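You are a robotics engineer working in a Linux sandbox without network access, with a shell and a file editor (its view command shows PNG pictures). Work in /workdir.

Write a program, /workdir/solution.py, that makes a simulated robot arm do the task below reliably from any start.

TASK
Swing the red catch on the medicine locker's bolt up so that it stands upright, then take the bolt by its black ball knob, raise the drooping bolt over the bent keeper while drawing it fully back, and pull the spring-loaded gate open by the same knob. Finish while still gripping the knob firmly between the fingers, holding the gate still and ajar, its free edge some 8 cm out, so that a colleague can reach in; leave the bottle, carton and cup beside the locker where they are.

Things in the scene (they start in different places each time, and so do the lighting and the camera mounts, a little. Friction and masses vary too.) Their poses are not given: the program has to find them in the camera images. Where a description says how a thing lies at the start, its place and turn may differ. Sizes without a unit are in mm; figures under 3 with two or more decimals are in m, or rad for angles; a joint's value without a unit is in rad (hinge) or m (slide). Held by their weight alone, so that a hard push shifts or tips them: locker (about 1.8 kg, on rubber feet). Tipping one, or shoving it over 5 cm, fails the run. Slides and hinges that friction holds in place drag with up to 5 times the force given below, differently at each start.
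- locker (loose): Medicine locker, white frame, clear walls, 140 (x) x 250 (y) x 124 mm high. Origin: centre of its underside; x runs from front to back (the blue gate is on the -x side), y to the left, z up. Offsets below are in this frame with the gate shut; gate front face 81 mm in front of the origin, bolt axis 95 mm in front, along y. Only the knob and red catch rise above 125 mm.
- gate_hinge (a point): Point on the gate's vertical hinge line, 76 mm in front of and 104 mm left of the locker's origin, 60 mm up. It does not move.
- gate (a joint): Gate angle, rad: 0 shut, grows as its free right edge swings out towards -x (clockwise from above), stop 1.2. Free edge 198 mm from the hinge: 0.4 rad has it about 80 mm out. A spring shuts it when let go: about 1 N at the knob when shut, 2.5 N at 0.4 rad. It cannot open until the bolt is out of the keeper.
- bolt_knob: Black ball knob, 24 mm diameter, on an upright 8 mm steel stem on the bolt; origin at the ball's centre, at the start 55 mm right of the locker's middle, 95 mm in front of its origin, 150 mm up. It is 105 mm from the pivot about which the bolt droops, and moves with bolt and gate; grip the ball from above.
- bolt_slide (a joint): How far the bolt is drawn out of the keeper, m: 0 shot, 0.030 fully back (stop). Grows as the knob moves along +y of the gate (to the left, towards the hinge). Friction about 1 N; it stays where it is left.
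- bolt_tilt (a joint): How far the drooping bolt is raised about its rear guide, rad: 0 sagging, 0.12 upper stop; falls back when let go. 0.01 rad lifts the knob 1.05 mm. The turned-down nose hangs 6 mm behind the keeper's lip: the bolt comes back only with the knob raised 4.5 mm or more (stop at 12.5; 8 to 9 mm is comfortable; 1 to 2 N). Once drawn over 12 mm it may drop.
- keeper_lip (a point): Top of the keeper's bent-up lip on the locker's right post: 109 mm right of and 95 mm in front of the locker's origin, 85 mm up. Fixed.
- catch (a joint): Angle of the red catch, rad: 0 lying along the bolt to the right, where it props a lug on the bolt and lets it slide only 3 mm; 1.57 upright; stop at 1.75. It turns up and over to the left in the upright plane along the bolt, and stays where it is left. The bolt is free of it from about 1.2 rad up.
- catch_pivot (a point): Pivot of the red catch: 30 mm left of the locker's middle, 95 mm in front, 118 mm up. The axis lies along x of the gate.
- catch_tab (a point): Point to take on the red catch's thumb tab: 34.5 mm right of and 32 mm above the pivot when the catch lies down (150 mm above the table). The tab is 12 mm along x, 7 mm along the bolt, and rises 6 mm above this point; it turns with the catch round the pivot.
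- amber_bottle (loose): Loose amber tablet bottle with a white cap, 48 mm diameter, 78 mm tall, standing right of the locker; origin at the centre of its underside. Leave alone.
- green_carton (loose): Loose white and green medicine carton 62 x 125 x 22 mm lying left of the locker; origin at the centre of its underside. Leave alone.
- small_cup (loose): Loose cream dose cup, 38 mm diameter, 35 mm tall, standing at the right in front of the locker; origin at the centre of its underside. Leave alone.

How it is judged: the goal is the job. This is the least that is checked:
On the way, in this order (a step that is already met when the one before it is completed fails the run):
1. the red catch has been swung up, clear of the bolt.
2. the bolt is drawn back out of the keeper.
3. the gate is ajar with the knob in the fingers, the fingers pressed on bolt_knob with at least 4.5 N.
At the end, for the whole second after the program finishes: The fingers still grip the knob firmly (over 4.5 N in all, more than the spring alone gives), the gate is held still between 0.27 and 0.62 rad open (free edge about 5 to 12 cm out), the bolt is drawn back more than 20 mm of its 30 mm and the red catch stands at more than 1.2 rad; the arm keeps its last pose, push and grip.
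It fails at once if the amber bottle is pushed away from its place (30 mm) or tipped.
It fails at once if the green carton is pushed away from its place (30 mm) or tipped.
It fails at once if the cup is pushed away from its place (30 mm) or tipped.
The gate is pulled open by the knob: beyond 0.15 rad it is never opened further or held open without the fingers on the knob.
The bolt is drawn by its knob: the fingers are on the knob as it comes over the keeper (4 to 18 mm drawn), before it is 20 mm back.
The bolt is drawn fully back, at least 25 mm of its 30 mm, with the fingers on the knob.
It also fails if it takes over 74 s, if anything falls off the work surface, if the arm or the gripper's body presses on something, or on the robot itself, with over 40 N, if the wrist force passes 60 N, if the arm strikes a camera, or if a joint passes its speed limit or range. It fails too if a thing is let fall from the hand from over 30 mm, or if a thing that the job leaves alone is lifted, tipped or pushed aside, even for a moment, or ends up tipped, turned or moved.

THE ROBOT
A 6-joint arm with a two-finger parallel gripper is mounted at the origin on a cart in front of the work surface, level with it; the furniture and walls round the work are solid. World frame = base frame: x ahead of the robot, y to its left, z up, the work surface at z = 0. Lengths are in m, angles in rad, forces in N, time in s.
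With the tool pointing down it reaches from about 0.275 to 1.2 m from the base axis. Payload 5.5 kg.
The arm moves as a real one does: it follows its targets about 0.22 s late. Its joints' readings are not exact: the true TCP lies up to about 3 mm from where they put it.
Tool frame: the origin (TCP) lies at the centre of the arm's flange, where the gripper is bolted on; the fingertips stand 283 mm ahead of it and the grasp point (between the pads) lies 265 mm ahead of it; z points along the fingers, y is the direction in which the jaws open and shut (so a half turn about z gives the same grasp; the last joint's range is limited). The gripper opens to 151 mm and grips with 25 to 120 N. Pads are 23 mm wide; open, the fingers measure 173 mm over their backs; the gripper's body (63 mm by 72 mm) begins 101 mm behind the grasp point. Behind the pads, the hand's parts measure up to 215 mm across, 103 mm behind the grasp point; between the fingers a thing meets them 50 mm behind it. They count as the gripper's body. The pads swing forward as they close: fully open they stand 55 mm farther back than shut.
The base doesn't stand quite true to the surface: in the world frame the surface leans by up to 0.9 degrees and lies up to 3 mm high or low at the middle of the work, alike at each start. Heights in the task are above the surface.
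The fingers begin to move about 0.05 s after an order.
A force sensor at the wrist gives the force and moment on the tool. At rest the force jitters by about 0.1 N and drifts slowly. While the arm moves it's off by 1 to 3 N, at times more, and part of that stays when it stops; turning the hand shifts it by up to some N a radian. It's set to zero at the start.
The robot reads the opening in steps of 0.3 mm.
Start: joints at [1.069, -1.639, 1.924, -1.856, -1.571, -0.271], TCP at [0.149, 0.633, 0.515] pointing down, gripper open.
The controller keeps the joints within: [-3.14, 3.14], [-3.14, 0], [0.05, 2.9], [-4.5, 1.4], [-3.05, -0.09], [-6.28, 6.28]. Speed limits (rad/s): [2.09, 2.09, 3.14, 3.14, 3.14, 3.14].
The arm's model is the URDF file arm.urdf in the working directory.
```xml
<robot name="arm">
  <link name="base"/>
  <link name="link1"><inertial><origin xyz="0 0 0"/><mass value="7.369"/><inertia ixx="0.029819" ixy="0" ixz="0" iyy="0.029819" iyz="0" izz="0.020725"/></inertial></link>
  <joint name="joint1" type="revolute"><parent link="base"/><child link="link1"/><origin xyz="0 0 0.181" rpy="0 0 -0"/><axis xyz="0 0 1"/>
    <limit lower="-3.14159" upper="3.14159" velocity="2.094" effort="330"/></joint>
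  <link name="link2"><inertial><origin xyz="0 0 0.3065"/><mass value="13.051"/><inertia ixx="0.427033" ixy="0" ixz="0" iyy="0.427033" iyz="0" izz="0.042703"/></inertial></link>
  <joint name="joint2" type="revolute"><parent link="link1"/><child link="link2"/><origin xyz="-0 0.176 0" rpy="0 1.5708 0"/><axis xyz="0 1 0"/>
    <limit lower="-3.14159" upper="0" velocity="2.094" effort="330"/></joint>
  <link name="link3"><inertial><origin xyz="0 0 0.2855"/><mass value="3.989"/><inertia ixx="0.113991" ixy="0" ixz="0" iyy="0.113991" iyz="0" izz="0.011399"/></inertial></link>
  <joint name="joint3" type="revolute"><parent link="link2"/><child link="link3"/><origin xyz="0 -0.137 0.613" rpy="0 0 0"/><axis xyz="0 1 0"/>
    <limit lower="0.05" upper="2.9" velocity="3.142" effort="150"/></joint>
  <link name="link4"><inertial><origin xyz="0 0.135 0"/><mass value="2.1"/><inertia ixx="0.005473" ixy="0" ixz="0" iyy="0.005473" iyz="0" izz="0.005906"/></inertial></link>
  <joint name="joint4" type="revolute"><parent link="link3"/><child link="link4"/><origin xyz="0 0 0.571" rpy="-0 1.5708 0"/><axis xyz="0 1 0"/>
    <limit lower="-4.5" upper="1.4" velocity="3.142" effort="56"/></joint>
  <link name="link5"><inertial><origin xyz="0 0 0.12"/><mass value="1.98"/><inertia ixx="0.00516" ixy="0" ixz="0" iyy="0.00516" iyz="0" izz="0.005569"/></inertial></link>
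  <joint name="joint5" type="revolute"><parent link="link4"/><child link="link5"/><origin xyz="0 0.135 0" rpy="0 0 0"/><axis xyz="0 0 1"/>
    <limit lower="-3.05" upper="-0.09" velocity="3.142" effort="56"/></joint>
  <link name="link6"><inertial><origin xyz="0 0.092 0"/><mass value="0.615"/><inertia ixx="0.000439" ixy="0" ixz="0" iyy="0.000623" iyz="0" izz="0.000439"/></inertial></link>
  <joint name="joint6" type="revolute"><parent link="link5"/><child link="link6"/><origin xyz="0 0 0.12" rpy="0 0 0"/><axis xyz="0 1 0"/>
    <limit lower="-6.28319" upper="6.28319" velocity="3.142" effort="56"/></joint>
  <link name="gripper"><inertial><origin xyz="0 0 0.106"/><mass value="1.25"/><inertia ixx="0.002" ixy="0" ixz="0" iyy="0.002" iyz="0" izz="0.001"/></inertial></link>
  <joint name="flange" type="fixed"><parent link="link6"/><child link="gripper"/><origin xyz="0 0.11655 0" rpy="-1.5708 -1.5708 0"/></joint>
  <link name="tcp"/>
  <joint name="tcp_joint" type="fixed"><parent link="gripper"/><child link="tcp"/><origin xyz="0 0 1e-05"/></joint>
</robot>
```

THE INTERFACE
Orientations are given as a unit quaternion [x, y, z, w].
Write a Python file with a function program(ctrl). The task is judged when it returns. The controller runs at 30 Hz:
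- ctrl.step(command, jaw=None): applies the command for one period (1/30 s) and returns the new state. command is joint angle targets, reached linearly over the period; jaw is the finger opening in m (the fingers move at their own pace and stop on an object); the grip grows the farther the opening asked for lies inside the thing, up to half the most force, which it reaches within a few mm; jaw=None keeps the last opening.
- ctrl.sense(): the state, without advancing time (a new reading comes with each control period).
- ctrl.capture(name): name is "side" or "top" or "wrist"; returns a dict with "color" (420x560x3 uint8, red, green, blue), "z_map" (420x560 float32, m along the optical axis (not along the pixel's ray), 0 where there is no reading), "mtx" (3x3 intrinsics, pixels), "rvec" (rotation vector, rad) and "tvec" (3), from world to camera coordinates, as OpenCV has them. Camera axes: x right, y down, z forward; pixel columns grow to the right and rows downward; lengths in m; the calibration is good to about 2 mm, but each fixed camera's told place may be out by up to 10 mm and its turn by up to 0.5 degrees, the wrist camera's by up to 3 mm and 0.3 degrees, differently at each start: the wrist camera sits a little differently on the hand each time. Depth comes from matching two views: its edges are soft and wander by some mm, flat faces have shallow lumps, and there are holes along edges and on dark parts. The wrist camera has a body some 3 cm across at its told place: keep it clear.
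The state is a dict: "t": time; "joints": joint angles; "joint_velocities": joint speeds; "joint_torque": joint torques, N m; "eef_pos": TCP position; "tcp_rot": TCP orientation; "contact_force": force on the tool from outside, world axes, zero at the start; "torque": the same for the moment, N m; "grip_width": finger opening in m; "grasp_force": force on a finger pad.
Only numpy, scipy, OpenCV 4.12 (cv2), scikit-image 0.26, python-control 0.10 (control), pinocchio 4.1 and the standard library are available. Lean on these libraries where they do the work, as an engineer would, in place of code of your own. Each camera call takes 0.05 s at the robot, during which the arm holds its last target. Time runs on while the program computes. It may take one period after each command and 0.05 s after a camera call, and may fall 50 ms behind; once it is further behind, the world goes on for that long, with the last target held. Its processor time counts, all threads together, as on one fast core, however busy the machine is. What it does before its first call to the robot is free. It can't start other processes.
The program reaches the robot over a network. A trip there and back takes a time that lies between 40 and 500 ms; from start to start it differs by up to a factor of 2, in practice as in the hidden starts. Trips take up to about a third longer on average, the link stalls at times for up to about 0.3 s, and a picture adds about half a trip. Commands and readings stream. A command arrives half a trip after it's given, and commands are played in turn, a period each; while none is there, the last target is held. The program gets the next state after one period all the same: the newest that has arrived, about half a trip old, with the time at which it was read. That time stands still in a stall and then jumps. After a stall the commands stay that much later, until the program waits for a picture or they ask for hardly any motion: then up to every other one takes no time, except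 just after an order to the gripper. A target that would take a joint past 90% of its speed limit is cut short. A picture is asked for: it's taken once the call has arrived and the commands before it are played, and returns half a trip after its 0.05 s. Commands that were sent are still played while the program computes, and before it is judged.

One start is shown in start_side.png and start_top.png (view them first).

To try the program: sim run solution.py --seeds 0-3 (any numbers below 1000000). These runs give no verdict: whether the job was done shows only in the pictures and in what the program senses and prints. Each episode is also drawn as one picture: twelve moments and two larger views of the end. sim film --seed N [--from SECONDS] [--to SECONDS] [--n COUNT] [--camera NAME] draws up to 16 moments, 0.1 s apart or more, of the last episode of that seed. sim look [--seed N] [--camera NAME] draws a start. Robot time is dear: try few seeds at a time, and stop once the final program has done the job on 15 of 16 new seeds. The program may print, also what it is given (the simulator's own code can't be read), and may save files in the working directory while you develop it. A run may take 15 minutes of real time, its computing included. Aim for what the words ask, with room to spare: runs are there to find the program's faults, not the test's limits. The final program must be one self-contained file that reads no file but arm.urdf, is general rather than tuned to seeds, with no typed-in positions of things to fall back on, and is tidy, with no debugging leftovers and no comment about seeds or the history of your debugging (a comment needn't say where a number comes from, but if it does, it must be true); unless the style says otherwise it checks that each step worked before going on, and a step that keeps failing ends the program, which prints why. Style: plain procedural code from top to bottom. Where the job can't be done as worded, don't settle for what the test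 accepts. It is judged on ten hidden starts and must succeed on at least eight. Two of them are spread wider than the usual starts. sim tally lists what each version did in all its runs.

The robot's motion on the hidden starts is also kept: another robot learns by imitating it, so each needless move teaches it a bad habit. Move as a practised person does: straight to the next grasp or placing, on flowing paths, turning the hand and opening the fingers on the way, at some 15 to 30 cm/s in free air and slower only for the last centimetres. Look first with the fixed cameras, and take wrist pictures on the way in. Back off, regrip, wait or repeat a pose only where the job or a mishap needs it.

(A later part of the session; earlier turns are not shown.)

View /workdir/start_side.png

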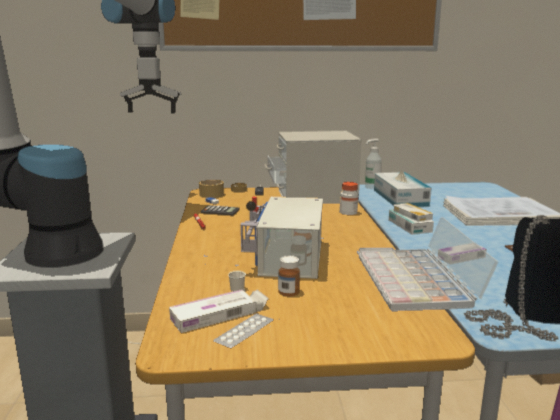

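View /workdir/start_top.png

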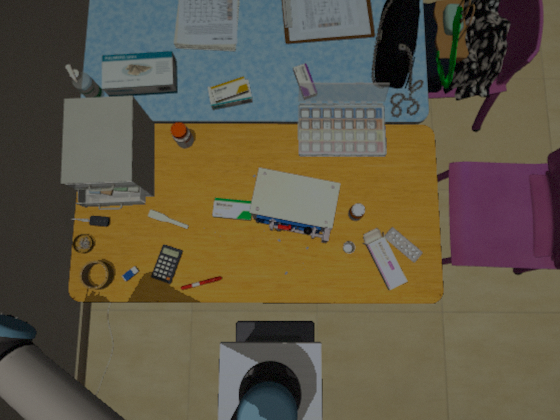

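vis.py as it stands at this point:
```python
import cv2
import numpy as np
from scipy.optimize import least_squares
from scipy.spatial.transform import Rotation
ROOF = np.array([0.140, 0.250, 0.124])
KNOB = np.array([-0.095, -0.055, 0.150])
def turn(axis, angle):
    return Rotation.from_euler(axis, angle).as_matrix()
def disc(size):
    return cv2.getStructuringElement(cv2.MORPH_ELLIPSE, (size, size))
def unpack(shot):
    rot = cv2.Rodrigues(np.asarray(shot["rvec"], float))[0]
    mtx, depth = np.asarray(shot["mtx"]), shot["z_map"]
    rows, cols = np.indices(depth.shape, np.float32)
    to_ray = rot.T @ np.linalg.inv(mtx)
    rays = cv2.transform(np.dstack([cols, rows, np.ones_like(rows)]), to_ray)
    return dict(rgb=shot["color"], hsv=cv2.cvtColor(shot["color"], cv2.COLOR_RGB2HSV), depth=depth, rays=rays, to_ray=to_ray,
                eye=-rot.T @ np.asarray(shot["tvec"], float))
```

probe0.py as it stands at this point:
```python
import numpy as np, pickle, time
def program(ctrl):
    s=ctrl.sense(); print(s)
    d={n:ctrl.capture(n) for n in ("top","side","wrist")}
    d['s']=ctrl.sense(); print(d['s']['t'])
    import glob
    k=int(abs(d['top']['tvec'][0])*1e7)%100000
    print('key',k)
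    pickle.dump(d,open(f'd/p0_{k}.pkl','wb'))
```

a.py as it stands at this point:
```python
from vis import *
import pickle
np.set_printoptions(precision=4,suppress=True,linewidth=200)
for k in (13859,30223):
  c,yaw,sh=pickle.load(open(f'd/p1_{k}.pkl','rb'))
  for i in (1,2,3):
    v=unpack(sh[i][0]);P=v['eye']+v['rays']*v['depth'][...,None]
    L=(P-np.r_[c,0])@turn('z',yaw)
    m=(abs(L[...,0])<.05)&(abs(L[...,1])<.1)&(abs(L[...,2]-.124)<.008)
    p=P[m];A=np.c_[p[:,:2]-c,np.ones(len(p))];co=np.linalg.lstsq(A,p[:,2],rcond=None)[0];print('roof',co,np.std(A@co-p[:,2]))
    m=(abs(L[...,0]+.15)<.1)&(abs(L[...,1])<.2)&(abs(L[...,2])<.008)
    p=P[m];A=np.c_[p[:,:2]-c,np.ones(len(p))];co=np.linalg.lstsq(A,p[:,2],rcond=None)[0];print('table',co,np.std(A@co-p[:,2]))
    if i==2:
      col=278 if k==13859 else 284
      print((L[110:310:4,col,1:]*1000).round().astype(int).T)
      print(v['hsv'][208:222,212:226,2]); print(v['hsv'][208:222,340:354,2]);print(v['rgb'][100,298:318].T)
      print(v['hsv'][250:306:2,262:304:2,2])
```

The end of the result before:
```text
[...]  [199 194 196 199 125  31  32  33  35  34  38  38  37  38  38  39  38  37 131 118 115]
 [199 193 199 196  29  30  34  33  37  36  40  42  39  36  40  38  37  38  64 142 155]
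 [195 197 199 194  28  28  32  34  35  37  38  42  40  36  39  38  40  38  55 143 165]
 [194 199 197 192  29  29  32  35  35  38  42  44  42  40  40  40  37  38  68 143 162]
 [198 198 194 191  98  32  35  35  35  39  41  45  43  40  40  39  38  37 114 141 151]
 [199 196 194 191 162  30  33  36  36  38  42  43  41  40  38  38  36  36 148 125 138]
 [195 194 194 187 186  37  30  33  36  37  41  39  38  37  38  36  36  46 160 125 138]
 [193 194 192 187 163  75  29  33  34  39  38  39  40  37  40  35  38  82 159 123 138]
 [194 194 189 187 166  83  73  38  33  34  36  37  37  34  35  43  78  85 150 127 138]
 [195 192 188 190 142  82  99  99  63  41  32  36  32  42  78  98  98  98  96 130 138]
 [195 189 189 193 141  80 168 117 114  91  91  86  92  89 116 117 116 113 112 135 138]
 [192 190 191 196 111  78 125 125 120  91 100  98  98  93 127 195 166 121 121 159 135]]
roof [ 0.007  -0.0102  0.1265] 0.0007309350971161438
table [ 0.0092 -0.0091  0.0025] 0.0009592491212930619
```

```bash
cd /workdir; cat > vis.py <<'E'
import cv2
import numpy as np
import pinocchio as pin
from scipy.interpolate import BPoly
from scipy.optimize import least_squares
from scipy.spatial.transform import Rotation

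# The locker, in its own frame (m, rad).
ROOF_SIZE = np.array([0.140, 0.250])
ROOF_Z = 0.124
HINGE = np.array([-0.076, 0.104, 0.060])
KNOB = np.array([-0.095, -0.055, 0.150])
KNOB_WIDTH = 0.024
CATCH_PIVOT = np.array([-0.095, 0.030, 0.118])
TAB_FROM_PIVOT = np.array([0.0, -0.0345, 0.032])
TAB_WIDTH = 0.012

# The hand.
GRASP_REACH = 0.265
PAD_WIDTH = 0.023
LOOK_JAW = 0.080
LOOK_TIP_REACH = 0.272      # flange to fingertips with the jaws at LOOK_JAW
HAND_DOWN = np.array([[0.0, 1, 0], [1, 0, 0], [0, 0, -1]])  # jaws across the bolt, camera on the left
UP = np.array([0.0, 0.0, 1.0])
RATE = 30

MODEL = pin.buildModelFromUrdf("arm.urdf")
DATA = MODEL.createData()
TCP = MODEL.getFrameId("tcp")


class StepFailed(Exception):
    """A step did not work; the message says why."""


def turn(axis, angle):
    return Rotation.from_euler(axis, angle).as_matrix()


# ---------------------------------------------------------------- seeing

def camera_pose(shot):
    """Pose of the camera in the world, as told."""
    rot = cv2.Rodrigues(np.asarray(shot["rvec"], float))[0]
    return pin.SE3(rot, np.asarray(shot["tvec"], float)).inverse()


def depth_points(shot, camera):
    """The depth map as points in the frame that `camera` is given in; NaN in the holes."""
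    depth = np.where(shot["z_map"] > 0, shot["z_map"], np.float32("nan"))
    rows, cols = np.indices(depth.shape, np.float32)
    matrix = np.c_[camera.rotation @ np.linalg.inv(shot["mtx"]), camera.translation]
    return cv2.transform(cv2.merge([cols * depth, rows * depth, depth]), matrix)


def to_pixels(shot, camera, points):
    image = (np.asarray(points) - camera.translation) @ camera.rotation @ shot["mtx"].T
    return image[..., :2] / image[..., 2:]


def to_plane(shot, camera, pixels, height):
    """Where the pixels' rays meet the plane z = height."""
    rays = np.insert(np.asarray(pixels, float), 2, 1.0, axis=-1)
    rays = rays @ (camera.rotation @ np.linalg.inv(shot["mtx"])).T
    return camera.translation + rays * (height - camera.translation[2]) / rays[..., 2:]


def first_edges(shot, starts, ends):
    """Sub-pixel place of the first colour edge on each line; lines without one are left out."""
    count = int(2 * np.linalg.norm(ends - starts, axis=1).max()) + 1
    lines = np.linspace(starts, ends, count, axis=1).astype(np.float32)
    colours = cv2.remap(shot["color"], lines, None, cv2.INTER_LINEAR,
                        borderMode=cv2.BORDER_REPLICATE).astype(float)
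    edges = []
    for line, colour in zip(lines, colours):
        change = np.abs(colour[4:] - colour[:-4]).max(axis=1)
        if change.max() < 20:
            continue
        first = np.argmax(change >= 20)
        peak = first + np.argmax(change[first:first + 5])
        weights = np.abs(np.diff(colour[peak:peak + 5], axis=0)).max(axis=1)
        edges.append(np.average(line[peak:peak + 4] + line[peak + 1:peak + 5], 0, weights) / 2)
    return np.reshape(edges, (-1, 2))


def find_locker(shot):
    """Rough pose of the locker from the top camera: a roof of its size with the gate beside it."""
    camera = camera_pose(shot)
    points = depth_points(shot, camera)
    hsv = cv2.cvtColor(shot["color"], cv2.COLOR_RGB2HSV)
    level = np.abs(points[..., 2] - ROOF_Z) < 0.025
    blue = points[(np.abs(hsv[..., 0] - 108.0) < 14) & (hsv[..., 1] > 110) & (points[..., 2] > 0.02)]
    disc = cv2.getStructuringElement(cv2.MORPH_ELLIPSE, (13, 13))
    mask = cv2.morphologyEx(level.astype(np.uint8), cv2.MORPH_CLOSE, np.ones((3, 3)))
    count, labels, stats, _ = cv2.connectedComponentsWithStats(cv2.morphologyEx(mask, cv2.MORPH_OPEN, disc))
    best, least_misfit = None, 0.04
    for label in range(1, count):
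        if stats[label, cv2.CC_STAT_AREA] < 1500:
            continue
        patch = labels == label
        height = np.nanmedian(points[patch][:, 2])
        colour = np.median(shot["color"][patch], axis=0)
        roof = cv2.inRange(shot["color"], 0.55 * colour, 1.8 * colour) & cv2.dilate(patch.astype(np.uint8), None)
        pixels = cv2.findNonZero(cv2.morphologyEx(roof, cv2.MORPH_OPEN, disc))
        if pixels is None:
            continue
        outline = to_plane(shot, camera, pixels[:, 0], height)[:, :2]
        centre, size, degrees = cv2.minAreaRect(outline.astype(np.float32))
        misfit = np.abs(np.sort(size) - ROOF_SIZE).max()
        if misfit < least_misfit:
            degrees = (degrees + 90 * (size[0] > size[1]) + 90) % 180 - 90
            best = pin.SE3(turn("z", np.radians(degrees)), np.r_[centre, height - ROOF_Z])
            least_misfit = misfit
    if best is None:
        raise StepFailed("the top camera shows no locker")
    blue = (blue - best.translation) @ best.rotation
    gate_x = blue[(np.abs(blue[:, :2]) < 0.11).all(axis=1), 0]
    if len(gate_x) > 20 and np.median(gate_x) > 0.05:
        best.rotation = best.rotation @ turn("z", np.pi)
    return best


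def camera_mount(shot, flange):
    """Pose of the wrist camera on the hand, shifted so that the fingertips are seen where they are."""
    mount = flange.inverse() * camera_pose(shot)
    corners = []
    for side in (-1, 1):
        inner = np.array([[x, side * LOOK_JAW / 2, LOOK_TIP_REACH] for x in np.linspace(-0.004, 0.002, 9)])
        across = np.array([0, side * 0.007, 0])
        edges = first_edges(shot, *to_pixels(shot, mount, [inner + across, inner - across]))
        if len(edges) < 5:
            raise StepFailed("the wrist camera shows no finger pad")
        y = np.median(to_plane(shot, mount, edges, LOOK_TIP_REACH)[:, 1])
        tip = np.array([[0, y + side * inset, LOOK_TIP_REACH] for inset in np.linspace(0.004, 0.008, 7)])
        edges = first_edges(shot, *to_pixels(shot, mount, [tip + [0.003, 0, 0], tip + [0.02, 0, 0]]))
        if len(edges) < 4:
            raise StepFailed("the wrist camera shows no fingertip")
        corners.append([np.median(to_plane(shot, mount, edges, LOOK_TIP_REACH)[:, 0]), y])
    print("corners", np.round(np.ravel(corners) * 1000, 2), round((corners[1][1] - corners[0][1]) * 1000, 2))  # DBG
    mount.translation = mount.translation + np.r_[[PAD_WIDTH / 2, 0] - np.mean(corners, axis=0), 0]
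    return mount


def find_knob(shot, camera, expected, reach):
    """Centre of the ball in the locker's frame, from its dark outline within `reach` of `expected`."""
    scale = shot["mtx"][0, 0] / camera.actInv(expected)[2]
    radius = scale * KNOB_WIDTH / 2
    span = np.arange(-int(radius) - 4, int(radius) + 5)
    distance = np.hypot(*np.meshgrid(span, span))
    inside, ring = distance < radius - 1, np.abs(distance - radius - 2.5) < 1.5
    brightness = np.log(shot["color"].max(axis=2) + np.float32(20))
    contrast = cv2.filter2D(brightness, -1, ring / ring.sum() - inside / inside.sum())
    window = np.zeros(contrast.shape, np.uint8)
    cv2.circle(window, to_pixels(shot, camera, expected).astype(int).tolist(), int(scale * reach), 1, -1)
    centre = np.array(cv2.minMaxLoc(contrast, window)[3], float)
    angles = np.linspace(0, 2 * np.pi, 48, endpoint=False)
    spokes = np.c_[np.cos(angles), np.sin(angles)]
    edges = first_edges(shot, centre + (radius - 4) * spokes, centre + (radius + 4) * spokes)
    if len(edges) >= 24:
        fit = least_squares(lambda c: np.linalg.norm(edges - c[:2], axis=1) - c[2],
                            np.r_[centre, radius], loss="cauchy", f_scale=0.4)
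        print("knob", fit.x, radius, np.sum(np.abs(fit.fun) < 0.8))  # DBG
        if np.sum(np.abs(fit.fun) < 0.8) >= 24 and abs(fit.x[2] - radius) < 1.5:
            return to_plane(shot, camera, fit.x[:2], expected[2])
    raise StepFailed("the wrist camera shows no knob")


def level_on_roof(shot, camera, locker):
    """The locker's pose with the height and lean of the roof in the depth map."""
    points = depth_points(shot, locker.inverse() * camera)[::2, ::2].reshape(-1, 3) - [0, 0, ROOF_Z]
    points = points[(np.abs(points) < [0.05, 0.10, 0.025]).all(axis=1)]
    if len(points) < 500:
        raise StepFailed("the wrist camera shows no roof")
    points = points[np.abs(points[:, 2] - np.median(points[:, 2])) < 0.004]
    slope_x, slope_y, rise = np.linalg.lstsq(np.insert(points[:, :2], 2, 1, axis=1), points[:, 2], rcond=None)[0]
    lean = turn("xy", [slope_y, -slope_x])
    return locker * pin.SE3(lean, (ROOF_Z + rise) * UP - lean @ (ROOF_Z * UP))


def square_on_roof(shot, camera, locker):
    """The locker's pose, turned about the knob to match the front, back and left edges of the roof."""
    camera = locker.inverse() * camera
    edges, sides = [], []
    normals = np.array([[-1.0, 0], [1, 0], [0, 1]])
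    for side, normal in enumerate(normals):
        rim = (normal + np.outer(np.linspace(-0.9, 0.9, 50), normal[::-1])) * ROOF_SIZE / 2
        lines = np.insert([rim - 0.006 * normal, rim + 0.006 * normal], 2, ROOF_Z, axis=-1)
        found = to_plane(shot, camera, first_edges(shot, *to_pixels(shot, camera, lines)), ROOF_Z)
        edges.extend(found)
        sides.extend([side] * len(found))
    if len(edges) >= 50:
        def misfit(values):
            points = (edges - KNOB) @ turn("z", values[3]) + KNOB
            outward = np.sum(points[:, :2] * normals[sides], axis=1)
            return outward - np.abs(normals[sides]) @ ROOF_SIZE / 2 - values[sides]
        fit = least_squares(misfit, np.zeros(4), loss="soft_l1", f_scale=0.0003)
        fit = least_squares(misfit, fit.x, loss="cauchy", f_scale=0.0003)
        print("roof", fit.x * 1000, len(edges), np.sum(np.abs(fit.fun) < 0.0007))  # DBG
        if np.sum(np.abs(fit.fun) < 0.0007) >= 40:
            yaw = turn("z", fit.x[3])
            return locker * pin.SE3(yaw, KNOB - yaw @ KNOB)
    raise StepFailed("the wrist camera shows no straight roof edges")


def refine_locker(shot, camera, locker):
    """Exact pose of the locker from a wrist picture: lean and turn by the roof, place by the knob."""
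    locker = level_on_roof(shot, camera, locker)
    knob = find_knob(shot, locker.inverse() * camera, KNOB, 0.035)
    locker = locker * pin.SE3(np.eye(3), knob - KNOB)
    return square_on_roof(shot, camera, locker)
E
cat > a.py <<'E'
from vis import *
import pickle,time
np.set_printoptions(precision=4,suppress=True,linewidth=200)
for k in [13859,30223,48581,1,22440,47690]:
    d=pickle.load(open(f'd/p0_{k}.pkl','rb'));t=time.process_time();L=find_locker(d['top']);print(L.translation,pin.rpy.matrixToRpy(L.rotation),time.process_time()-t)
    if k in (13859,30223):
      c,yaw,sh=pickle.load(open(f'd/p1_{k}.pkl','rb'))
      fl=lambda s:pin.SE3(Rotation.from_quat(s['tcp_rot']).as_matrix(),s['eef_pos'])
      m=camera_mount(sh[2][0],camera_pose(sh[2][0])*(fl(sh[0][1]).inverse()*camera_pose(sh[0][0])).inverse())
      fix=(fl(sh[0][1]).inverse()*camera_pose(sh[0][0])).inverse()*m
      for i in (1,2,3,7):
        t=time.process_time()
        try:M=refine_locker(sh[i][0],camera_pose(sh[i][0])*fix,L);print('   ',i,M.act(KNOB),pin.rpy.matrixToRpy(M.rotation),time.process_time()-t)
        except StepFailed as e:print(e)
print(fl(sh[0][1]).inverse()*camera_pose(sh[0][0]))
E
python3 a.py
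```

```text
[ 0.6283 -0.0696  0.0038] [ 0.     -0.      0.0025] 0.01432381100000002
corners [  9.96 -40.12  10.48  40.17] 80.3
knob [279.0713 281.7408  12.6465] 12.698380979019575 47
roof [ 2.1881  0.9486  2.4817 17.2448] 132 125
    1 [ 0.5301 -0.1258  0.1525] [-0.0083 -0.0038  0.0198] 0.034853916999999957
knob [278.8446 268.7514  14.8209] 14.91986031003551 48
roof [ 2.108   0.6798  2.2616 16.6182] 141 133
    2 [ 0.5304 -0.1258  0.1528] [-0.0097 -0.004   0.0192] 0.03168536399999988
knob [278.8171 268.7533  14.8487] 14.920044605181022 48
roof [ 2.0703  0.726   2.3059 16.6815] 142 131
    3 [ 0.5304 -0.1258  0.1527] [-0.0083 -0.0035  0.0192] 0.03164315399999995
the wrist camera shows no roof
[ 0.5717 -0.0471 -0.0045] [ 0.     -0.      0.4568] 0.008612285999999969
corners [ 10.64 -42.79  11.14  37.28] 80.07
knob [283.5046 296.7184  12.5877] 12.71278682965553 45
roof [2.0933 0.6229 2.0061 2.8574] 128 106
    1 [ 0.5198 -0.1528  0.1531] [-0.0116 -0.0034  0.4596] 0.028439411999999997
knob [283.8707 286.3444  14.7328] 14.933990170991132 45
roof [2.0283 0.5208 1.6697 1.8584] 147 128
    2 [ 0.5198 -0.1528  0.1532] [-0.0123 -0.0023  0.4586] 0.03168568500000002
knob [283.8634 286.3946  14.6936] 14.93886393868598 45
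roof [-0.7983  0.5634  1.711   1.8415] 147 108
    3 [ 0.5199 -0.1528  0.1532] [-0.0118 -0.0019  0.4586] 0.0297682330000002
the wrist camera shows no roof
[ 0.5653 -0.0774  0.0023] [ 0.      0.     -0.2698] 0.006886316999999975
[ 0.5391 -0.0418  0.0083] [ 0.      0.     -0.0547] 0.006397945000000016
[ 0.625  -0.0527 -0.0072] [ 0.      0.     -0.3091] 0.006236723
[ 0.6543  0.0234 -0.0065] [ 0.      0.     -0.1117] 0.0064912969999999515
  R =
  0.00024143    -0.950994     -0.30921
           1  0.000330532 -0.000235774
 0.000326424     -0.30921     0.950994
  p =   0.0833604 -0.00191569   0.0607361
```

```bash
cd /workdir; python3 - <<'E'
s=open('vis.py').read()
s=s.replace('''def camera_mount(shot, flange):
    """Pose of the wrist camera on the hand, shifted so that the fingertips are seen where they are."""
    mount = flange.inverse() * camera_pose(shot)
''','''def mount_error(shot, mount):
    """Shift of the wrist camera from its told mount, from where it sees the fingertips."""
''').replace('''    mount.translation = mount.translation + np.r_[[PAD_WIDTH / 2, 0] - np.mean(corners, axis=0), 0]
    return mount
''','''    shift = np.r_[[PAD_WIDTH / 2, 0] - np.mean(corners, axis=0), 0]
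    return pin.SE3(np.eye(3), mount.rotation.T @ shift)
''')
open('vis.py','w').write(s)
E
cat > mot.py <<'E'


def solve_joints(joints, flange):
    joints = joints.copy()
    for _ in range(20):
        pin.framesForwardKinematics(MODEL, DATA, joints)
        error = pin.log6(DATA.oMf[TCP].actInv(flange)).vector
        if np.abs(error).max() < 1e-6:
            return joints
        joints += np.linalg.solve(pin.computeFrameJacobian(MODEL, DATA, joints, TCP), error)
    raise StepFailed("the arm cannot reach the next pose")

def hand_at(locker, point, gate=0.0):
    swing = turn("z", -gate)
    return locker * pin.SE3(swing @ HAND_DOWN, HINGE + swing @ (point - HINGE) + (GRASP_REACH+.003) * UP)

def tab_at(a): return CATCH_PIVOT + turn("x", -a) @ TAB_FROM_PIVOT

def follow(ctrl, arm, path, seconds, jaw=None):
    count = int(np.ceil(seconds * RATE))
    for u in np.arange(1, count + 1) / count:
        arm["flange"] = path(u ** 3 * (10 - 15 * u + 6 * u * u))
        arm["joints"] = solve_joints(arm["joints"], arm["flange"])
        s = ctrl.step(arm["joints"], jaw)
        if np.linalg.norm(s['contact_force'])>30: raise StepFailed('force')

def move(ctrl, arm, goal, seconds, jaw=None):
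    st = arm["flange"]
    follow(ctrl, arm, lambda u: pin.SE3(st.rotation@pin.exp3(u*pin.log3(st.rotation.T@goal.rotation)), st.translation*(1-u)+goal.translation*u), seconds, jaw)

def hold(ctrl, arm, t, jaw=None):
    for _ in range(int(t*30)): s=ctrl.step(arm["joints"], jaw)

def program(ctrl):
    s = ctrl.sense()
    arm = dict(joints=np.array(s["joints"]), flange=pin.SE3(Rotation.from_quat(s["tcp_rot"]).as_matrix(), np.array(s["eef_pos"])))
    L = find_locker(ctrl.capture("top"))
    mount = arm["flange"].actInv(camera_pose(ctrl.capture("wrist")))
    move(ctrl, arm, hand_at(L, tab_at(0) + .06 * UP), 4, LOOK_JAW)
    for i in range(2):
        shot = ctrl.capture("wrist")
        fix = mount_error(shot, mount)
        M = refine_locker(shot, camera_pose(shot) * fix, L)
        print(M.act(KNOB), pin.rpy.matrixToRpy(M.rotation), camera_pose(shot).translation)
    L = M; G['L']=L.homogeneous
    move(ctrl, arm, hand_at(L, tab_at(0)), 1, .03)
    for j in (.014,.012,.0115,.011,.010): hold(ctrl, arm, .7, j)
    follow(ctrl, arm, lambda u: hand_at(L, tab_at(1.57*u)), 3)
    hold(ctrl, arm, .5)
    hold(ctrl, arm, .5, .055)
    move(ctrl, arm, hand_at(L, KNOB), 1.2)
    hold(ctrl, arm, .3)
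    ctrl.capture("wrist");ctrl.capture("side");ctrl.capture("top")
    for j in (.026,.024,.023,.022): hold(ctrl, arm, .7, j)
    move(ctrl, arm, hand_at(L, KNOB+[0,.004,.0085]), 1)
    move(ctrl, arm, hand_at(L, KNOB+[0,.030,.0085]), 2)
    for y in (.032,.033,.034,.035,.036):
        move(ctrl, arm, hand_at(L, KNOB+[0,y,.0085]), .3); hold(ctrl, arm, .4)
    move(ctrl, arm, hand_at(L, KNOB+[0,.034,.0085]), .3)
    follow(ctrl, arm, lambda u: hand_at(L, KNOB+[0,.034,.0085], .41*u), 2)
    hold(ctrl, arm, 1)
    ctrl.capture("wrist");ctrl.capture("top")
E
cat > wrap.py <<'E'

import pickle as _p
G={}
_prog=program
class _C:
    def __init__(s,c):s.c=c;s.log=[];s.shots=[]
    def sense(s):return s.c.sense()
    def step(s,q,jaw=None):
        r=s.c.step(q,jaw);s.log.append((np.array(q),jaw,r));return r
    def capture(s,n):
        r=s.c.capture(n);s.shots.append((n,r,len(s.log)));return r
def program(ctrl):
    c=_C(ctrl)
    try:_prog(c)
    finally:
        k=int(abs(c.shots[0][1]['tvec'][0])*1e7)%100000;print('key',k)
        _p.dump((G,c.log,c.shots),open(f'd/r_{k}.pkl','wb'))
E
cat > tr.py <<'E'
import pickle,sys,numpy as np
from vis import *
G,log,shots=pickle.load(open(f'd/r_{sys.argv[1]}.pkl','rb'));L=pin.SE3(G['L']);j=0
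for i,(q,jw,s) in enumerate(log):
    j=jw if jw is not None else j
    if i%int(sys.argv[2]) or i<100:continue
    p=L.actInv(s['eef_pos'])-[0,0,.268];f=L.rotation.T@s['contact_force']
    print(f"{s['t']:5.2f} p {p[0]*1e3:6.1f} {p[1]*1e3:6.1f} {p[2]*1e3:6.1f} F {f[0]:5.1f} {f[1]:5.1f} {f[2]:5.1f} jaw {j*1e3:.1f} {s['grip_width']*1e3:.1f} g {s['grasp_force']:.1f}")
E
cat vis.py mot.py wrap.py > probe2.py; sim run probe2.py --seeds 1; python3 tr.py 30223 5; python3 -c "import matplotlib"
```

```text
seed 1: ran (32.26 s)
  peaks (forces smoothed over 0.04 s; joint_speed as a share of its limit): {'wrist_N': 15.06, 'joint_speed': 0.46}
  printed:
    corners [ 10.63 -42.78  11.14  37.28] 80.06
    knob [282.77074993 284.91413914  14.24305158] 14.454263677146612 46
    roof [2.01820213 0.61210413 1.68452084 2.38813167] 147 129
    [ 0.51981248 -0.15281399  0.15315079] [-0.01228412 -0.00269689  0.45916533] [ 0.44914388 -0.01694043  0.41287166]
    corners [ 10.64 -42.78  11.14  37.27] 80.05
    knob [282.70473299 282.64690385  14.22754448] 14.495421919541917 47
    roof [2.04131    0.58470082 1.67828999 1.91974828] 146 126
    [ 0.5198391  -0.15280646  0.15314615] [-0.01213774 -0.00241812  0.45869698] [ 0.44992819 -0.01906326  0.41273778]
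    key 30223
seed 1 drawn, picture: /workdir/pics/film_9_1.png
1 run
 4.17 p  -92.1  125.9  210.8 F   0.9  -0.1   0.1 jaw 80.0 80.0 g 0.0
 4.32 p  -93.1   93.4  208.8 F   1.3  -0.5  -0.2 jaw 80.0 80.0 g 0.0
 4.48 p  -94.2   62.3  206.7 F   1.0   0.3   0.3 jaw 80.0 80.0 g 0.0
 4.67 p  -95.0   37.2  205.0 F   1.0  -0.5  -0.4 jaw 80.0 80.0 g 0.0
 5.81 p  -95.9    8.6  203.1 F   0.9   0.7   0.1 jaw 30.0 80.0 g 0.0
 5.97 p  -95.9    8.6  203.1 F   0.9   0.9   0.1 jaw 30.0 80.0 g 0.0
 6.15 p  -95.9    8.6  203.1 F   1.0   0.8   0.0 jaw 30.0 75.0 g 0.0
 6.28 p  -95.9    8.5  202.8 F   1.0   0.8  -0.0 jaw 30.0 53.7 g 0.0
 6.47 p  -95.8    7.3  198.1 F   1.3   0.5   0.2 jaw 30.0 30.0 g 0.0
 6.63 p  -95.6    4.8  188.3 F   1.1   0.5   0.4 jaw 30.0 30.0 g 0.0
 6.81 p  -95.3    1.2  173.8 F   1.1   0.9  -0.7 jaw 14.0 30.0 g 0.0
 6.97 p  -95.1   -1.9  160.8 F   0.6   0.9  -0.1 jaw 14.0 30.0 g 0.0
 7.13 p  -95.1   -3.6  153.5 F   0.9   0.9   0.1 jaw 14.0 30.0 g 0.0
 7.30 p  -95.0   -4.3  150.8 F   0.7   0.4  -0.3 jaw 14.0 13.9 g 0.0
 7.45 p  -95.0   -4.4  150.2 F   1.0   0.5   0.1 jaw 14.0 13.9 g 0.0
 7.64 p  -95.0   -4.5  150.0 F   0.8   0.6   0.1 jaw 12.0 13.9 g 0.0
 7.81 p  -95.0   -4.5  150.0 F   1.0   0.6  -0.0 jaw 12.0 13.9 g 0.0
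 7.97 p  -95.0   -4.5  150.0 F   0.6   0.5   0.5 jaw 12.0 12.1 g 0.3
 8.12 p  -95.0   -4.5  150.0 F   0.6   0.5   0.5 jaw 12.0 12.1 g 0.3
 8.32 p  -95.0   -4.5  150.0 F   0.3   0.7   0.4 jaw 11.5 12.1 g 0.3
 8.47 p  -95.0   -4.5  150.0 F   0.5   0.6   0.5 jaw 11.5 12.1 g 0.3
 8.64 p  -95.0   -4.5  150.0 F   0.2   1.0   1.4 jaw 11.5 11.6 g 5.3
 8.81 p  -95.0   -4.5  150.0 F   0.4   1.2   1.4 jaw 11.5 11.6 g 5.3
 8.98 p  -95.0   -4.5  150.0 F   0.3   1.2   1.3 jaw 11.0 11.6 g 5.3
 9.15 p  -95.0   -4.5  150.0 F   0.5   1.0   1.4 jaw 11.0 11.6 g 5.3
 9.31 p  -95.0   -4.5  150.1 F   0.2   1.3   1.9 jaw 11.0 11.3 g 10.4
 9.48 p  -95.0   -4.5  150.1 F   0.2   1.3   2.0 jaw 11.0 11.3 g 10.4
 9.65 p  -95.0   -4.5  150.1 F   0.2   1.1   1.8 jaw 10.0 11.3 g 10.4
 9.81 p  -95.0   -4.5  150.1 F   0.2   1.2   1.8 jaw 10.0 11.3 g 10.4
 9.96 p  -95.0   -4.5  150.1 F  -0.1   1.0   3.0 jaw 10.0 10.8 g 19.4
10.14 p  -95.0   -4.5  150.1 F  -0.1   1.1   2.4 jaw 10.0 10.5 g 20.5
10.32 p  -95.0   -4.5  150.1 F  -0.0   1.1   2.5 jaw 10.0 10.5 g 20.5
10.47 p  -95.0   -4.5  150.1 F  -0.0   1.2   2.4 jaw 10.0 10.5 g 20.5
10.63 p  -95.0   -4.5  150.1 F   0.0   1.2   2.4 jaw 10.0 10.5 g 20.5
10.81 p  -95.0   -4.5  150.1 F  -0.1   0.9   2.0 jaw 10.0 10.5 g 20.4
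10.97 p  -95.0   -4.3  150.3 F   0.8  -1.2  -0.6 jaw 10.0 10.5 g 20.2
11.14 p  -95.0   -3.7  150.9 F   1.4  -3.4  -4.3 jaw 10.0 10.5 g 19.9
11.31 p  -95.0   -2.3  152.2 F   1.1  -4.2  -4.8 jaw 10.0 10.5 g 19.8
11.47 p  -95.0   -0.1  154.2 F   1.3  -4.8  -4.6 jaw 10.0 10.5 g 19.7
11.63 p  -95.0    3.4  156.9 F   0.4  -5.1  -3.5 jaw 10.0 10.5 g 19.7
11.82 p  -95.0    8.7  160.1 F   0.2  -6.0  -2.1 jaw 10.0 10.5 g 19.6
11.97 p  -95.0   14.3  162.6 F  -0.7  -7.3  -0.2 jaw 10.0 10.5 g 19.7
12.13 p  -95.0   20.9  164.5 F  -1.4  -7.3   1.9 jaw 10.0 10.5 g 19.9
12.31 p  -94.9   28.6  165.6 F  -2.2  -7.3   5.3 jaw 10.0 10.5 g 20.3
12.47 p  -94.9   36.0  165.3 F  -3.5  -6.1   9.0 jaw 10.0 10.5 g 20.9
12.63 p  -94.9   42.6  164.0 F  -4.0  -4.1  12.0 jaw 10.0 10.5 g 21.4
12.81 p  -94.9   48.9  161.8 F  -4.5  -1.8  13.0 jaw 10.0 10.5 g 21.9
12.97 p  -94.9   53.7  159.3 F  -4.3  -0.5  13.6 jaw 10.0 10.5 g 22.3
13.15 p  -94.9   57.4  156.8 F  -4.5   1.0  13.4 jaw 10.0 10.5 g 22.5
13.31 p  -94.9   59.6  155.2 F  -4.0   1.5  13.1 jaw 10.0 10.5 g 22.7
13.47 p  -94.9   60.9  154.1 F  -4.2   1.7  13.1 jaw 10.0 10.5 g 22.7
13.64 p  -94.9   61.5  153.5 F  -4.3   2.0  13.3 jaw 10.0 10.5 g 22.8
13.81 p  -94.9   61.6  153.4 F  -4.6   2.0  13.7 jaw 55.0 10.5 g 22.9
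13.97 p  -94.9   61.7  153.4 F  -4.4   1.7  14.0 jaw 55.0 10.5 g 22.9
14.15 p  -94.9   61.7  153.4 F  -2.4  -1.1   2.2 jaw 55.0 12.1 g 1.9
14.32 p  -95.0   62.0  152.5 F   0.9   0.5   0.1 jaw 55.0 38.1 g 0.0
14.48 p  -95.0   62.0  152.5 F   1.0   0.8  -0.1 jaw 55.0 55.0 g 0.0
14.64 p  -95.0   62.0  152.5 F   1.0   0.7   0.1 jaw 55.0 55.0 g 0.0
14.81 p  -95.0   61.4  152.5 F   1.1   0.8  -0.2 jaw 55.0 55.0 g 0.0
14.97 p  -95.0   56.0  152.4 F   1.0   1.1   0.3 jaw 55.0 55.0 g 0.0
15.14 p  -94.9   40.8  152.1 F   0.8   1.0   0.2 jaw 55.0 55.0 g 0.0
15.31 p  -94.7   16.4  151.7 F   0.9   1.3  -0.7 jaw 55.0 55.0 g 0.0
15.47 p  -94.6  -11.4  151.2 F   0.8  -0.1   0.4 jaw 55.0 55.0 g 0.0
15.65 p  -94.7  -35.8  150.6 F   0.7   0.2  -0.2 jaw 55.0 55.0 g 0.0
17.27 p  -95.0  -55.0  150.0 F   0.8   0.8   0.4 jaw 26.0 55.0 g 0.0
17.44 p  -95.0  -55.0  150.0 F   0.9   0.6   0.1 jaw 26.0 55.0 g 0.0
17.62 p  -95.0  -55.0  150.0 F   0.9   0.7  -0.1 jaw 26.0 50.0 g 0.0
17.77 p  -95.0  -55.0  150.0 F   0.9   0.6   0.1 jaw 26.0 26.6 g 0.0
17.94 p  -95.0  -55.0  150.0 F   0.9   0.6   0.2 jaw 26.0 26.0 g 0.0
18.10 p  -95.0  -55.0  150.0 F   1.1   0.6   0.1 jaw 24.0 26.0 g 0.0
18.27 p  -95.0  -55.0  150.0 F   1.0   0.5   0.0 jaw 24.0 26.0 g 0.0
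18.44 p  -95.0  -55.0  150.0 F   1.0   0.7   0.3 jaw 24.0 23.9 g 0.0
18.61 p  -95.0  -55.0  150.0 F   1.0   0.7  -0.0 jaw 24.0 23.9 g 0.0
18.78 p  -95.0  -55.0  150.0 F   0.8   0.7   0.1 jaw 23.0 23.9 g 0.0
18.95 p  -95.0  -55.0  150.0 F   1.1   0.6  -0.1 jaw 23.0 23.9 g 0.0
19.12 p  -95.0  -55.0  150.0 F   0.8   0.7   0.2 jaw 23.0 23.1 g 4.7
19.28 p  -95.0  -55.0  150.0 F   0.8   0.6   0.2 jaw 23.0 23.1 g 4.7
19.44 p  -95.0  -55.0  150.0 F   1.0   0.7   0.1 jaw 22.0 23.1 g 4.7
19.61 p  -95.0  -55.0  150.0 F   0.8   0.5   0.3 jaw 22.0 23.1 g 4.7
19.77 p  -95.0  -55.0  150.1 F   0.8   0.4   0.2 jaw 22.0 22.4 g 12.8
19.94 p  -95.0  -55.0  150.1 F   0.9   0.5   0.4 jaw 22.0 22.4 g 12.8
20.09 p  -95.0  -55.0  150.1 F   1.1   0.4   0.4 jaw 22.0 22.4 g 12.8
20.28 p  -95.0  -55.0  150.1 F   0.8   0.5   0.4 jaw 22.0 22.4 g 12.8
20.44 p  -95.0  -55.0  150.1 F   1.0   0.4   0.5 jaw 22.0 22.4 g 12.8
20.60 p  -95.0  -55.0  150.1 F   0.8   0.6   0.2 jaw 22.0 22.4 g 12.8
20.77 p  -95.0  -54.6  150.9 F   1.0  -0.0  -0.7 jaw 22.0 22.4 g 12.7
20.94 p  -95.0  -53.7  152.7 F   1.1   0.2  -1.2 jaw 22.0 22.4 g 12.7
21.12 p  -95.0  -52.5  155.1 F   1.2   0.6  -1.4 jaw 22.0 22.4 g 12.7
21.28 p  -95.0  -51.6  157.0 F   1.4   1.0  -1.7 jaw 22.0 22.4 g 12.7
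21.45 p  -95.0  -51.1  158.0 F   1.3   1.1  -1.6 jaw 22.0 22.4 g 12.7
21.61 p  -95.0  -50.9  158.2 F   1.1   0.8  -1.3 jaw 22.0 22.4 g 12.7
21.77 p  -95.0  -50.6  158.4 F   1.1  -0.7  -0.5 jaw 22.0 22.4 g 12.8
21.94 p  -95.0  -49.5  158.7 F   0.9  -2.0  -0.1 jaw 22.0 22.4 g 12.8
22.12 p  -95.0  -47.3  158.7 F   1.2  -1.7  -0.2 jaw 22.0 22.4 g 12.8
22.28 p  -95.0  -44.2  158.7 F   1.0  -2.0   0.1 jaw 22.0 22.4 g 12.8
22.44 p  -95.0  -40.8  158.7 F   1.3  -2.1   0.2 jaw 22.0 22.4 g 12.8
22.61 p  -95.0  -36.9  158.7 F   1.1  -1.8   0.3 jaw 22.0 22.4 g 12.8
22.77 p  -95.0  -33.3  158.7 F   0.9  -1.8   0.3 jaw 22.0 22.4 g 12.8
22.93 p  -95.0  -30.0  158.7 F   1.2  -1.7   0.2 jaw 22.0 22.4 g 12.8
23.11 p  -95.0  -27.4  158.7 F   0.9  -1.5  -0.2 jaw 22.0 22.4 g 12.8
23.28 p  -95.0  -25.9  158.7 F   0.8  -1.3   0.1 jaw 22.0 22.4 g 12.8
23.44 p  -95.0  -25.4  158.7 F   0.9  -1.8  -0.2 jaw 22.0 22.4 g 12.8
23.60 p  -95.0  -24.8  158.7 F   0.9  -1.9   0.1 jaw 22.0 22.4 g 12.8
23.78 p  -95.0  -23.6  158.7 F   1.1  -1.7  -0.0 jaw 22.0 22.4 g 12.8
23.94 p  -95.0  -23.3  158.7 F   1.3  -1.9  -0.2 jaw 22.0 22.4 g 12.8
24.10 p  -95.0  -23.2  158.7 F   0.7  -1.9   0.1 jaw 22.0 22.4 g 12.8
24.28 p  -95.0  -23.0  158.7 F   0.9  -1.9   0.0 jaw 22.0 22.4 g 12.8
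24.44 p  -95.0  -22.5  158.7 F   1.0  -1.8  -0.3 jaw 22.0 22.4 g 12.8
24.62 p  -95.0  -22.2  158.7 F   0.9  -1.7  -0.2 jaw 22.0 22.4 g 12.8
24.77 p  -95.0  -22.1  158.7 F   1.1  -1.9  -0.0 jaw 22.0 22.4 g 12.8
24.93 p  -95.0  -22.1  158.7 F   1.0  -1.6  -0.1 jaw 22.0 22.4 g 12.8
25.11 p  -95.0  -21.6  158.7 F   1.1  -1.8  -0.0 jaw 22.0 22.4 g 12.8
25.28 p  -95.0  -21.2  158.7 F   1.2  -1.9  -0.0 jaw 22.0 22.4 g 12.8
25.44 p  -95.0  -21.2  158.7 F   0.9  -1.7   0.1 jaw 22.0 22.4 g 12.8
25.61 p  -95.0  -21.1  158.7 F   1.0  -1.6   0.1 jaw 22.0 22.4 g 12.8
25.77 p  -95.0  -20.7  158.7 F   1.1  -1.6   0.0 jaw 22.0 22.4 g 12.8
25.92 p  -95.0  -20.3  158.7 F   1.1  -1.7  -0.1 jaw 22.0 22.4 g 12.8
26.11 p  -95.0  -20.2  158.7 F   0.9  -2.1   0.1 jaw 22.0 22.4 g 12.8
26.27 p  -95.0  -20.2  158.7 F   1.1  -2.3   0.3 jaw 22.0 22.4 g 12.8
26.44 p  -95.0  -19.9  158.8 F   0.8  -3.7   1.0 jaw 22.0 22.4 g 12.9
26.61 p  -95.0  -19.5  159.0 F   0.5  -4.8   1.4 jaw 22.0 22.4 g 13.0
26.77 p  -94.9  -19.4  159.1 F   0.4  -5.3   1.8 jaw 22.0 22.4 g 13.0
26.94 p  -94.9  -19.4  159.1 F   0.5  -5.2   1.8 jaw 22.0 22.4 g 13.0
27.11 p  -95.0  -19.8  159.0 F   0.5  -3.3   0.8 jaw 22.0 22.4 g 12.9
27.28 p  -95.0  -20.6  158.5 F   0.8  -0.3  -1.1 jaw 22.0 22.4 g 12.7
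27.45 p  -95.2  -20.8  158.4 F   1.6   0.6  -1.8 jaw 22.0 22.4 g 12.7
27.62 p  -96.3  -20.7  158.4 F   2.6   0.7  -1.2 jaw 22.0 22.4 g 12.7
27.78 p  -99.0  -20.3  158.4 F   2.3   0.8  -1.3 jaw 22.0 22.4 g 12.7
27.94 p -103.3  -19.4  158.4 F   2.7   0.5  -1.3 jaw 22.0 22.4 g 12.7
28.12 p -109.7  -17.8  158.5 F   3.1   0.2  -1.0 jaw 22.0 22.4 g 12.7
28.28 p -116.9  -15.5  158.5 F   2.6  -0.7  -1.1 jaw 22.0 22.4 g 12.7
28.43 p -123.4  -13.1  158.6 F   2.3  -0.9  -1.5 jaw 22.0 22.4 g 12.8
28.60 p -130.2  -10.1  158.6 F   2.4  -1.3  -0.9 jaw 22.0 22.4 g 12.8
28.77 p -136.0   -7.2  158.6 F   2.5  -1.3  -0.6 jaw 22.0 22.4 g 12.8
28.94 p -139.9   -5.1  158.6 F   2.4  -1.2  -0.6 jaw 22.0 22.4 g 12.8
29.11 p -142.0   -3.8  158.6 F   2.5  -1.4  -1.1 jaw 22.0 22.4 g 12.8
29.27 p -142.9   -3.3  158.6 F   2.4  -1.3  -0.8 jaw 22.0 22.4 g 12.8
29.45 p -143.1   -3.2  158.6 F   2.5  -1.4  -0.9 jaw 22.0 22.4 g 12.8
29.62 p -143.2   -3.1  158.6 F   2.3  -1.5  -0.9 jaw 22.0 22.4 g 12.8
29.77 p -143.2   -3.1  158.6 F   2.2  -1.3  -0.8 jaw 22.0 22.4 g 12.8
```

View /workdir/pics/film_9_1.png

```bash
cd /workdir; cat > a.py <<'E'
from vis import *
import pickle
G,log,shots=pickle.load(open('d/r_30223.pkl','rb'))
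w=[s[1] for s in shots if s[0]=='wrist']
L=pin.SE3(G['L'])
o=[]
for c in w[-2:]:
    P=depth_points(c,L.inverse()*camera_pose(c));h=cv2.applyColorMap(np.clip((np.nan_to_num(P[...,2])-.07)/.15*255,0,255).astype(np.uint8),cv2.COLORMAP_JET);h[c['z_map']==0]=0
    o.append(np.vstack([c['color'][...,::-1],h]))
cv2.imwrite('v.png',cv2.resize(np.hstack(o),None,fx=1.6,fy=1.6))
E
python3 a.py
```

View /workdir/v.png

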